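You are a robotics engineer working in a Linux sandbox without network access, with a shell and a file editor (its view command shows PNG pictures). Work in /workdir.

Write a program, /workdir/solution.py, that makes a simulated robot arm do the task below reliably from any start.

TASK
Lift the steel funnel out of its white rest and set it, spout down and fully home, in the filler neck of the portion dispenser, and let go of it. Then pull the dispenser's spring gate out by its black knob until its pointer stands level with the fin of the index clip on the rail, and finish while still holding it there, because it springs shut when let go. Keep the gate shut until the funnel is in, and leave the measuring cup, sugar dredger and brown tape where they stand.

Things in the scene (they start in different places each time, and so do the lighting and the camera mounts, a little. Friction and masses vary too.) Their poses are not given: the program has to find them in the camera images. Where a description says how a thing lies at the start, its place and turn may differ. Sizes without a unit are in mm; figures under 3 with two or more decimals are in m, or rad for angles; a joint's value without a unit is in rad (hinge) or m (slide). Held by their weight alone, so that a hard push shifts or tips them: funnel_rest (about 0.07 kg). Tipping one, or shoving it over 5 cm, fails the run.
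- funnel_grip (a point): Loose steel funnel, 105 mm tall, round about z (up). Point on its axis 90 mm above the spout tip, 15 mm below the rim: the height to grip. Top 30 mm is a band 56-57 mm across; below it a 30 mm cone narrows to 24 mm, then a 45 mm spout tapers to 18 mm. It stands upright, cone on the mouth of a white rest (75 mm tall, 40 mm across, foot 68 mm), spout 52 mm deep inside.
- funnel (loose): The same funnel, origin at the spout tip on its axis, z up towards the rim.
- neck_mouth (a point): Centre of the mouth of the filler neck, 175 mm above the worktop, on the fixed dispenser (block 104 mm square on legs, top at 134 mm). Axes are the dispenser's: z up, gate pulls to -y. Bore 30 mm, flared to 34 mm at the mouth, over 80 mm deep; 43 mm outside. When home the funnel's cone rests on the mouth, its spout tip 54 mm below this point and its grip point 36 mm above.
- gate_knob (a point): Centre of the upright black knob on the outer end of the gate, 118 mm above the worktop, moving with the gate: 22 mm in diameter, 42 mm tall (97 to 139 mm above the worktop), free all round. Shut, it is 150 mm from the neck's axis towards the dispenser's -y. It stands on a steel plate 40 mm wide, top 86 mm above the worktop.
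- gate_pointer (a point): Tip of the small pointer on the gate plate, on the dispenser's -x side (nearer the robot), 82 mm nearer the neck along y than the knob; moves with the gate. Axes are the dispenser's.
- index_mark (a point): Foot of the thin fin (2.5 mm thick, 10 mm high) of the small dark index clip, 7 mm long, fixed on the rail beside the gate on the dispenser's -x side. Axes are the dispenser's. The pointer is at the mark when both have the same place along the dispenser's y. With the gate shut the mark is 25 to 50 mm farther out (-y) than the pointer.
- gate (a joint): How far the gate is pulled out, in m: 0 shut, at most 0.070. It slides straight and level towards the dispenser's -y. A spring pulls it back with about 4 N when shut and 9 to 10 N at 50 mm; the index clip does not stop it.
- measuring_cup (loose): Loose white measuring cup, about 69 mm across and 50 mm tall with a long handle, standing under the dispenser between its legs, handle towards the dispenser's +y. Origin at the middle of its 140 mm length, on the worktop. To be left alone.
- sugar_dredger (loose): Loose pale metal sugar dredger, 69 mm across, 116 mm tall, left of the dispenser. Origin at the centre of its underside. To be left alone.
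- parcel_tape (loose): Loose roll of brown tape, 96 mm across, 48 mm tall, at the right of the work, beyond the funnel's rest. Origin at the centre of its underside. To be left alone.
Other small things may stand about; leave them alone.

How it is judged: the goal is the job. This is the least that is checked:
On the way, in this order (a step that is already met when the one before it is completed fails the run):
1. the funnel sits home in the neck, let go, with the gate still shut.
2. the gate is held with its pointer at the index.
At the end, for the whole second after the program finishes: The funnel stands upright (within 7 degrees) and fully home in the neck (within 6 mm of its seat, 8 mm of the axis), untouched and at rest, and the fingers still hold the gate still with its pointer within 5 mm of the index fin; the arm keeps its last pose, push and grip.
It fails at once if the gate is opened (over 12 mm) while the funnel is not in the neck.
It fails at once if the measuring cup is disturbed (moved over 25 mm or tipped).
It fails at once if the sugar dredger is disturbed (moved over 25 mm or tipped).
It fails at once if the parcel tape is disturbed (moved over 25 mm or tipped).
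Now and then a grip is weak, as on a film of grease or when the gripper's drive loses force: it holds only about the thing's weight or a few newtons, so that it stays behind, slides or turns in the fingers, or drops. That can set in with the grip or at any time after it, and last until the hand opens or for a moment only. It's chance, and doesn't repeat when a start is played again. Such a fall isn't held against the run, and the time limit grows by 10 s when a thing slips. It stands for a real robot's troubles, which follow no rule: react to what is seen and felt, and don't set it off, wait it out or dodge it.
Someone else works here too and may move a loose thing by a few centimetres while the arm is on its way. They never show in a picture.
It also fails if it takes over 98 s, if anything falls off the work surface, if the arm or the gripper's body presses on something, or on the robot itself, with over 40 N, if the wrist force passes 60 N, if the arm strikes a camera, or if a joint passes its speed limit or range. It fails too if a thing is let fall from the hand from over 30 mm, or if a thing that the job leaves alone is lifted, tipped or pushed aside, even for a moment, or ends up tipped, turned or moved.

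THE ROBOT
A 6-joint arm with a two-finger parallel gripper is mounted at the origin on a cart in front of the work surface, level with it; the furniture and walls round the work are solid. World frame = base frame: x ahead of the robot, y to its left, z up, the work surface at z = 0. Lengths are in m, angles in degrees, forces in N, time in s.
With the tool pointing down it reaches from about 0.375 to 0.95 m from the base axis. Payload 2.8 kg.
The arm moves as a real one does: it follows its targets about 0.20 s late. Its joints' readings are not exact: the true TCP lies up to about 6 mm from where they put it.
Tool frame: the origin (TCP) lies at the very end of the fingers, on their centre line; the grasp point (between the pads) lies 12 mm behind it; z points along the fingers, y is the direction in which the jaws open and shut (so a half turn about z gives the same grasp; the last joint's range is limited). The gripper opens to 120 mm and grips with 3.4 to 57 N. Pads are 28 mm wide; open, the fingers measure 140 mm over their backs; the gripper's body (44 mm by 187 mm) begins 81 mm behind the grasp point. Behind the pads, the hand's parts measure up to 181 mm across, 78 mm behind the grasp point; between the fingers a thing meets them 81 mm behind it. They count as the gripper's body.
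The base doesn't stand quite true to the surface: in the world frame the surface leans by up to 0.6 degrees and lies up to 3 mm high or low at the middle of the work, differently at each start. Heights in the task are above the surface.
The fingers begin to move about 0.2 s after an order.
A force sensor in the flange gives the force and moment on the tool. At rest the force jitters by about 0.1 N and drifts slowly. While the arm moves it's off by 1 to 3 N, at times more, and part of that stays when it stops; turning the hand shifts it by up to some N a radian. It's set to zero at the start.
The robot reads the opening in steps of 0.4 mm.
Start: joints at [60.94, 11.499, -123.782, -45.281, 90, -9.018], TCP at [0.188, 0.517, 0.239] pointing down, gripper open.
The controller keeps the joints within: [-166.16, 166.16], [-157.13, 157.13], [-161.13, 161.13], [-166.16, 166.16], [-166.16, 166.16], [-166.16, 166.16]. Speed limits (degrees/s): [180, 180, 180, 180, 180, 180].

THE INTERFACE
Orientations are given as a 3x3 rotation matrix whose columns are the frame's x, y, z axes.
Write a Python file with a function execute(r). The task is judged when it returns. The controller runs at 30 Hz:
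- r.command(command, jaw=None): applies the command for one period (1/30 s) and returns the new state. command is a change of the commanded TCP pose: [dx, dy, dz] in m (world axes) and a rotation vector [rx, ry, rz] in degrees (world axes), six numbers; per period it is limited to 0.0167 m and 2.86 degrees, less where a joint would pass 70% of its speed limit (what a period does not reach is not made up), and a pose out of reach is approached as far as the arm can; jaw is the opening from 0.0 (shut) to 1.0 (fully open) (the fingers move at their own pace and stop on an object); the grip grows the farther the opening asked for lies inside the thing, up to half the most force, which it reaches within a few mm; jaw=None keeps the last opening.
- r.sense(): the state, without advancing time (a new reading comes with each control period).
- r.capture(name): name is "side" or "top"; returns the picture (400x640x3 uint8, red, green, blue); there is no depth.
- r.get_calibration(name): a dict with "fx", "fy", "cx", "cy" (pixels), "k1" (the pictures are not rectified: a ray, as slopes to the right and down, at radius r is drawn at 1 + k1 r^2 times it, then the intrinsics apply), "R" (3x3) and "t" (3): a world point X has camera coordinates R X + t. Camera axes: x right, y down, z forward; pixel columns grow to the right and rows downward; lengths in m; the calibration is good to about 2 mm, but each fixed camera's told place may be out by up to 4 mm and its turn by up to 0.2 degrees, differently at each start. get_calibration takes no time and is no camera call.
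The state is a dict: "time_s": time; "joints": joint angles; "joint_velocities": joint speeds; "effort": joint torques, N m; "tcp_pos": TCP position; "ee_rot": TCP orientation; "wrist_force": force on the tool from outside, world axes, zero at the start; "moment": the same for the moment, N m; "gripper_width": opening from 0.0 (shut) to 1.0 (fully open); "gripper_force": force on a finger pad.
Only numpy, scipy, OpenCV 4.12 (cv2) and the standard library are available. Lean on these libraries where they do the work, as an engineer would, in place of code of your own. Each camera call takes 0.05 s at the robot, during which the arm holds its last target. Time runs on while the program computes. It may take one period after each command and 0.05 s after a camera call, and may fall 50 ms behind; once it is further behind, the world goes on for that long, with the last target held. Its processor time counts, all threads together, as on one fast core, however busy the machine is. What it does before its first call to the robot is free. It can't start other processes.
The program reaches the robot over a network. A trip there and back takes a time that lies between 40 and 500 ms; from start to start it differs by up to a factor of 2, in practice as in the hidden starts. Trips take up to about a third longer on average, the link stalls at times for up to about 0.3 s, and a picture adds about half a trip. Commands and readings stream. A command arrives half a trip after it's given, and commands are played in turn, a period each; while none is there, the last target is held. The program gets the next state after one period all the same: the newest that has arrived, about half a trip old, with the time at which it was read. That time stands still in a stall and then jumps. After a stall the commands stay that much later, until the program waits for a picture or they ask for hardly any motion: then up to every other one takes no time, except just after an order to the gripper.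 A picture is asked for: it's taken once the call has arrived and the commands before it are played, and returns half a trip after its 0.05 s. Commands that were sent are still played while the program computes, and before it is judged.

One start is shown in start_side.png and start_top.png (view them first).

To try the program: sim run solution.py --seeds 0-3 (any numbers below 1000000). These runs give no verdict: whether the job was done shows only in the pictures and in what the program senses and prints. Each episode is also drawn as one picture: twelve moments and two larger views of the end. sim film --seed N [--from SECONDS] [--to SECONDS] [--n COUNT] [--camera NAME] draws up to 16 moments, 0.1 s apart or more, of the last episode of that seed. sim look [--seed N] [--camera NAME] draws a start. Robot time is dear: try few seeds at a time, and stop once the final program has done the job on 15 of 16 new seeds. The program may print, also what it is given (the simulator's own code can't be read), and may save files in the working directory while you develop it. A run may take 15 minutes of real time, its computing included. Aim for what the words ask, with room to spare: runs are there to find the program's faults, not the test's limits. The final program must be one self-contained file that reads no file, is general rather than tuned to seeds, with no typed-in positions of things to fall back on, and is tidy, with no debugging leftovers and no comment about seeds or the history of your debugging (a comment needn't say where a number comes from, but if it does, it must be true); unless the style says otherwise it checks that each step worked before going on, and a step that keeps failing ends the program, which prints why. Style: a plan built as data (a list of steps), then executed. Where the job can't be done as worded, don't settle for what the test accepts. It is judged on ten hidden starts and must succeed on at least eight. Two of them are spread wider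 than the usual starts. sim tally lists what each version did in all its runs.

View /workdir/start_side.png

View /workdir/start_top.png

```bash
cd /workdir; ls -la; sim --help; sim run --help; sim look --help; nproc; python3 -c "import cv2,scipy;print(cv2.__version__)"
```

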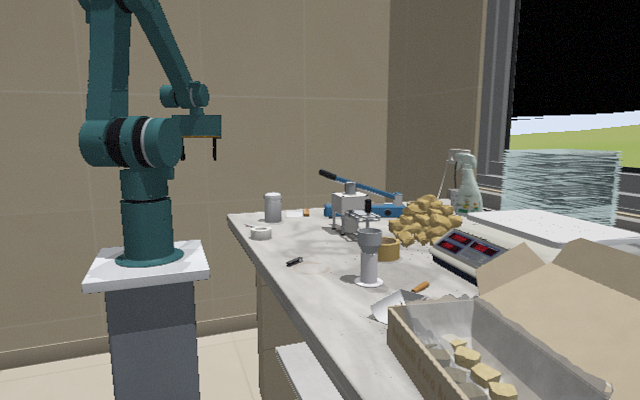

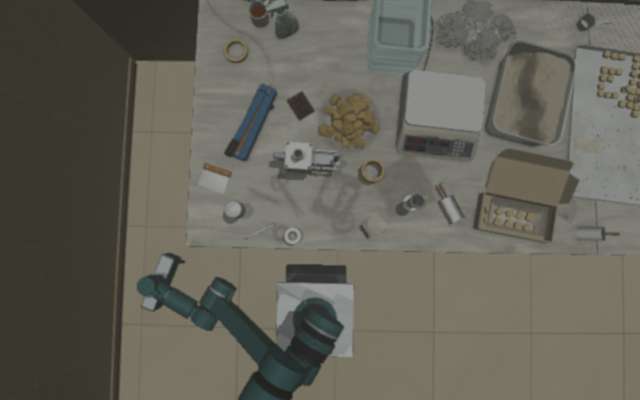

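```text
total 684
drwxr-xr-x  3 agent agent   4096 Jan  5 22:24 .
drwxr-xr-x 23 root  root    4096 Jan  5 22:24 ..
drwxr-xr-x  2 agent agent   4096 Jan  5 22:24 pics
-rw-r--r--  1 agent agent 411669 Jan  1  1970 start_side.png
-rw-r--r--  1 agent agent 274290 Jan  1  1970 start_top.png
usage: sim [-h] {run,look,film,tally} ...

positional arguments:
  {run,look,film,tally}

options:
  -h, --help            show this help message and exit
usage: sim run [-h] [--seeds SEEDS] [--film] program

positional arguments:
  program

options:
  -h, --help     show this help message and exit
  --seeds SEEDS
  --film
usage: sim look [-h] [--seed SEED] [--camera CAMERA]

options:
  -h, --help       show this help message and exit
  --seed SEED
  --camera CAMERA
4
4.12.0
```

```bash
cd /workdir; cat > z.py <<E
import cv2,numpy as np
a=cv2.imread('start_side.png')[165:295,310:420];b=cv2.imread('start_top.png')[125:225,265:435]
cv2.imwrite('z1.png',cv2.resize(a,None,fx=8,fy=8,interpolation=cv2.INTER_CUBIC))
cv2.imwrite('z2.png',cv2.resize(b,None,fx=8,fy=8,interpolation=cv2.INTER_CUBIC))
E
python3 z.py; sim look --seed 1; sim look --seed 2 --camera top; sim tally; sim film --help; ls -la pics
```

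View /workdir/z1.png

View /workdir/z2.png

```text
picture: /workdir/pics/look_1.png
picture: /workdir/pics/look_2.png
no runs yet
usage: sim film [-h] [--seed SEED] [--from START] [--to STOP] [--n N]
                [--camera CAMERA]

options:
  -h, --help       show this help message and exit
  --seed SEED
  --from START
  --to STOP
  --n N
  --camera CAMERA
total 676
drwxr-xr-x 2 agent agent   4096 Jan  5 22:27 .
drwxr-xr-x 3 agent agent   4096 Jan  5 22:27 ..
-rw-r--r-- 1 agent agent 400736 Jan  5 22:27 look_1.png
-rw-r--r-- 1 agent agent 282016 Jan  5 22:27 look_2.png
```

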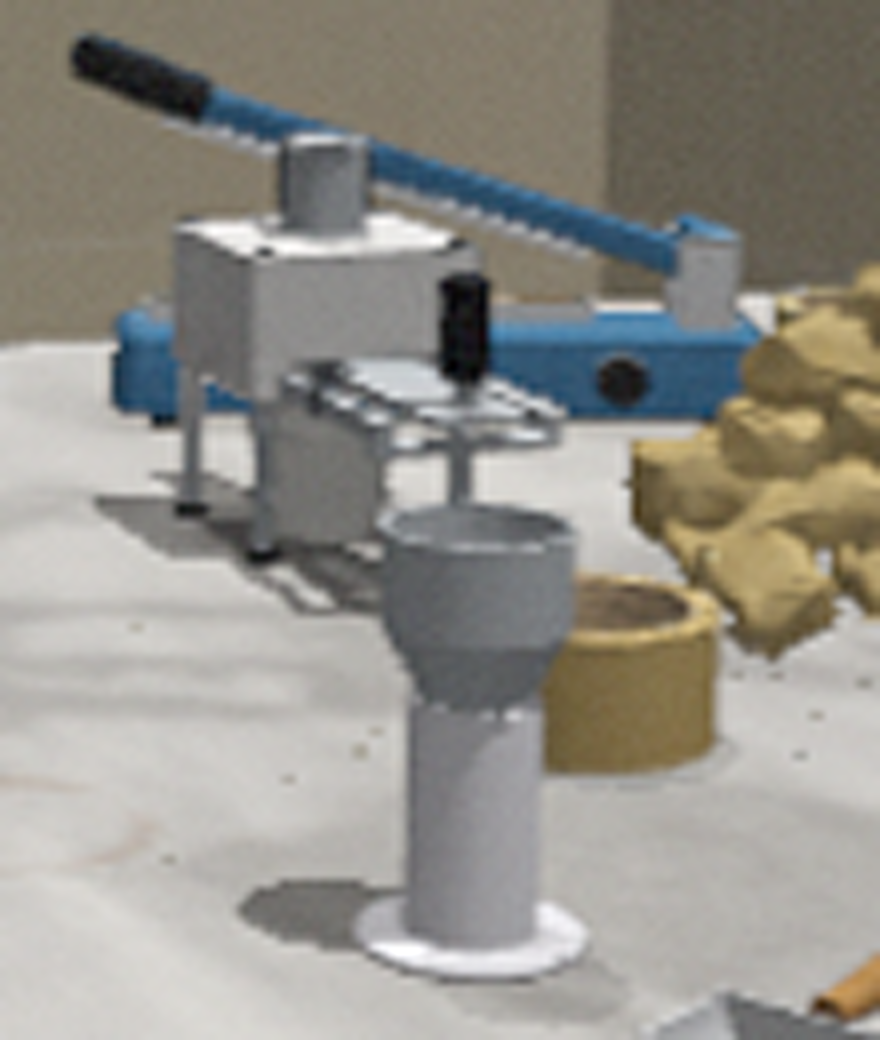

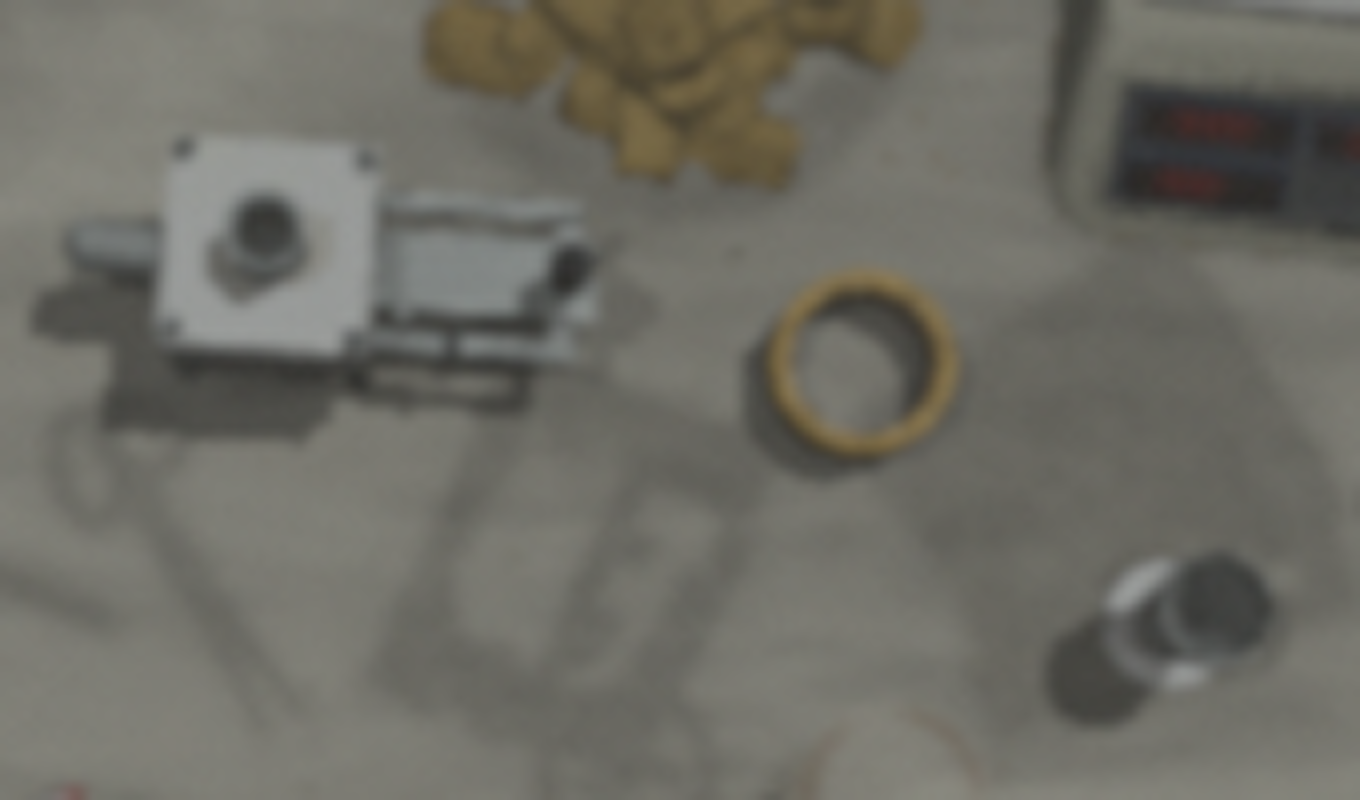

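```bash
cd /workdir; mkdir -p data; cat > cap.py <<E
import numpy as np,os,pickle
def execute(r):
    d={'cal':{n:r.get_calibration(n) for n in('top','side')},'top':[],'side':[]}
    t=[r.sense()['time_s']]
    for i in range(3):
        for n in('top','side'):
            d[n].append(r.capture(n)); t.append(r.sense()['time_s'])
    d['s']=r.sense()
    k=len([f for f in os.listdir('data') if f.startswith('c')])
    pickle.dump(d,open('data/c%02d_%d.pkl'%(k,abs(d['cal']['top']['t'][0])*1e6),'wb'))
    print(k,np.round(t,2))
    if k==0: print(d['cal'],d['s'])
E
time sim run cap.py --seeds 0-7; ls data pics
```

```text
seed 0: ran (4.66 s)
  peaks (forces smoothed over 0.04 s; joint_speed as a share of its limit): {'wrist_N': 0.13, 'joint_speed': 0.0}
  printed:
    3 [0.   0.38 0.88 1.47 2.06 2.62 3.17]
seed 1: ran (3.99 s)
  peaks (forces smoothed over 0.04 s; joint_speed as a share of its limit): {'wrist_N': 1.05, 'joint_speed': 0.01}
  printed:
    1 [0.   0.3  0.74 1.19 1.63 2.12 2.55]
seed 2: ran (3.49 s)
  peaks (forces smoothed over 0.04 s; joint_speed as a share of its limit): {'wrist_N': 1.05, 'joint_speed': 0.01}
  printed:
    0 [0.   0.24 0.59 0.98 1.34 1.72 2.09]
    {'top': {'fx': 442.97779636568026, 'fy': 442.97779636568026, 'cx': 316.11486251209845, 'cy': 194.65562791095724, 'k1': -0.053659818216739125, 'R': array([[-0.02904554, -0.99951154, -0.01153438],
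           [-0.99601538,  0.02991348, -0.08401513],
           [ 0.08431912,  0.00904816, -0.99639772]]), 't': array([0.0172967 , 0.51847927, 1.82232817])}, 'side': {'fx': 409.42720131095217, 'fy': 409.42720131095217, 'cx': 312.03669714804465, 'cy': 200.31548874690438, 'k1': 0.00035092542555016133, 'R': array([[ 0.9383592 , -0.34510071, -0.01968519],
           [-0.06819151, -0.12898726, -0.98929884],
           [ 0.33886859,  0.92966004, -0.14456932]]), 't': array([-0.48565965,  0.17534876,  1.16585503])}} {'time_s': 2.0917, 'joints': array([  60.93912382,   11.77770502, -124.1513459 ,  -45.01968729,
             90.0002581 ,   -9.01973228]), 'joint_velocities': array([-0.03950061,  0.12194128,  0.11051887, -0.09481918, -0.03527138,
            0.05355024]), 'effort': array([-6.47110302e-02, -2.33306610e+01,  1.51824390e+01, -3.79951411e+00,
            4.17550146e-03,  3.81515794e-03]), 'tcp_pos': array([0.18613696, 0.51248583, 0.23203533]), 'ee_rot': array([[ 0.34263443,  0.93943715, -0.00771296],
           [ 0.93933805, -0.34271217, -0.01387048],
           [-0.01567377, -0.00249257, -0.99987405]]), 'wrist_force': array([ 0.10019948, -0.53403107,  0.74431658]), 'moment': array([ 0.0275847 , -0.00846485, -0.00992237]), 'gripper_force': 0.0, 'gripper_width': 0.9997834776815455}
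seed 3: ran (4.01 s)
  peaks (forces smoothed over 0.04 s; joint_speed as a share of its limit): {'wrist_N': 0.04, 'joint_speed': 0.0}
  printed:
    2 [0.   0.32 0.79 1.24 1.7  2.15 2.58]
seed 4: ran (3.49 s)
  peaks (forces smoothed over 0.04 s; joint_speed as a share of its limit): {'wrist_N': 0.13, 'joint_speed': 0.0}
  printed:
    4 [0.   0.26 0.62 0.99 1.36 1.71 2.08]
seed 5: ran (3.75 s)
  peaks (forces smoothed over 0.04 s; joint_speed as a share of its limit): {'wrist_N': 0.24, 'joint_speed': 0.0}
  printed:
    5 [0.   0.26 0.66 1.07 1.47 1.89 2.32]
seed 6: ran (3.58 s)
  peaks (forces smoothed over 0.04 s; joint_speed as a share of its limit): {'wrist_N': 0.24, 'joint_speed': 0.0}
  printed:
    6 [0.   0.26 0.62 0.95 1.42 1.79 2.17]
seed 7: ran (4.32 s)
  peaks (forces smoothed over 0.04 s; joint_speed as a share of its limit): {'wrist_N': 0.04, 'joint_speed': 0.0}
  printed:
    7 [0.   0.33 0.84 1.27 1.88 2.34 2.88]
8 run
data:
c00_17296.pkl
c01_4376.pkl
c02_8152.pkl
c03_11859.pkl
c04_7778.pkl
c05_8017.pkl
c06_19894.pkl
c07_14368.pkl

pics:
look_1.png
look_2.png

real	0m43.313s
user	0m0.044s
sys	0m0.009s
```

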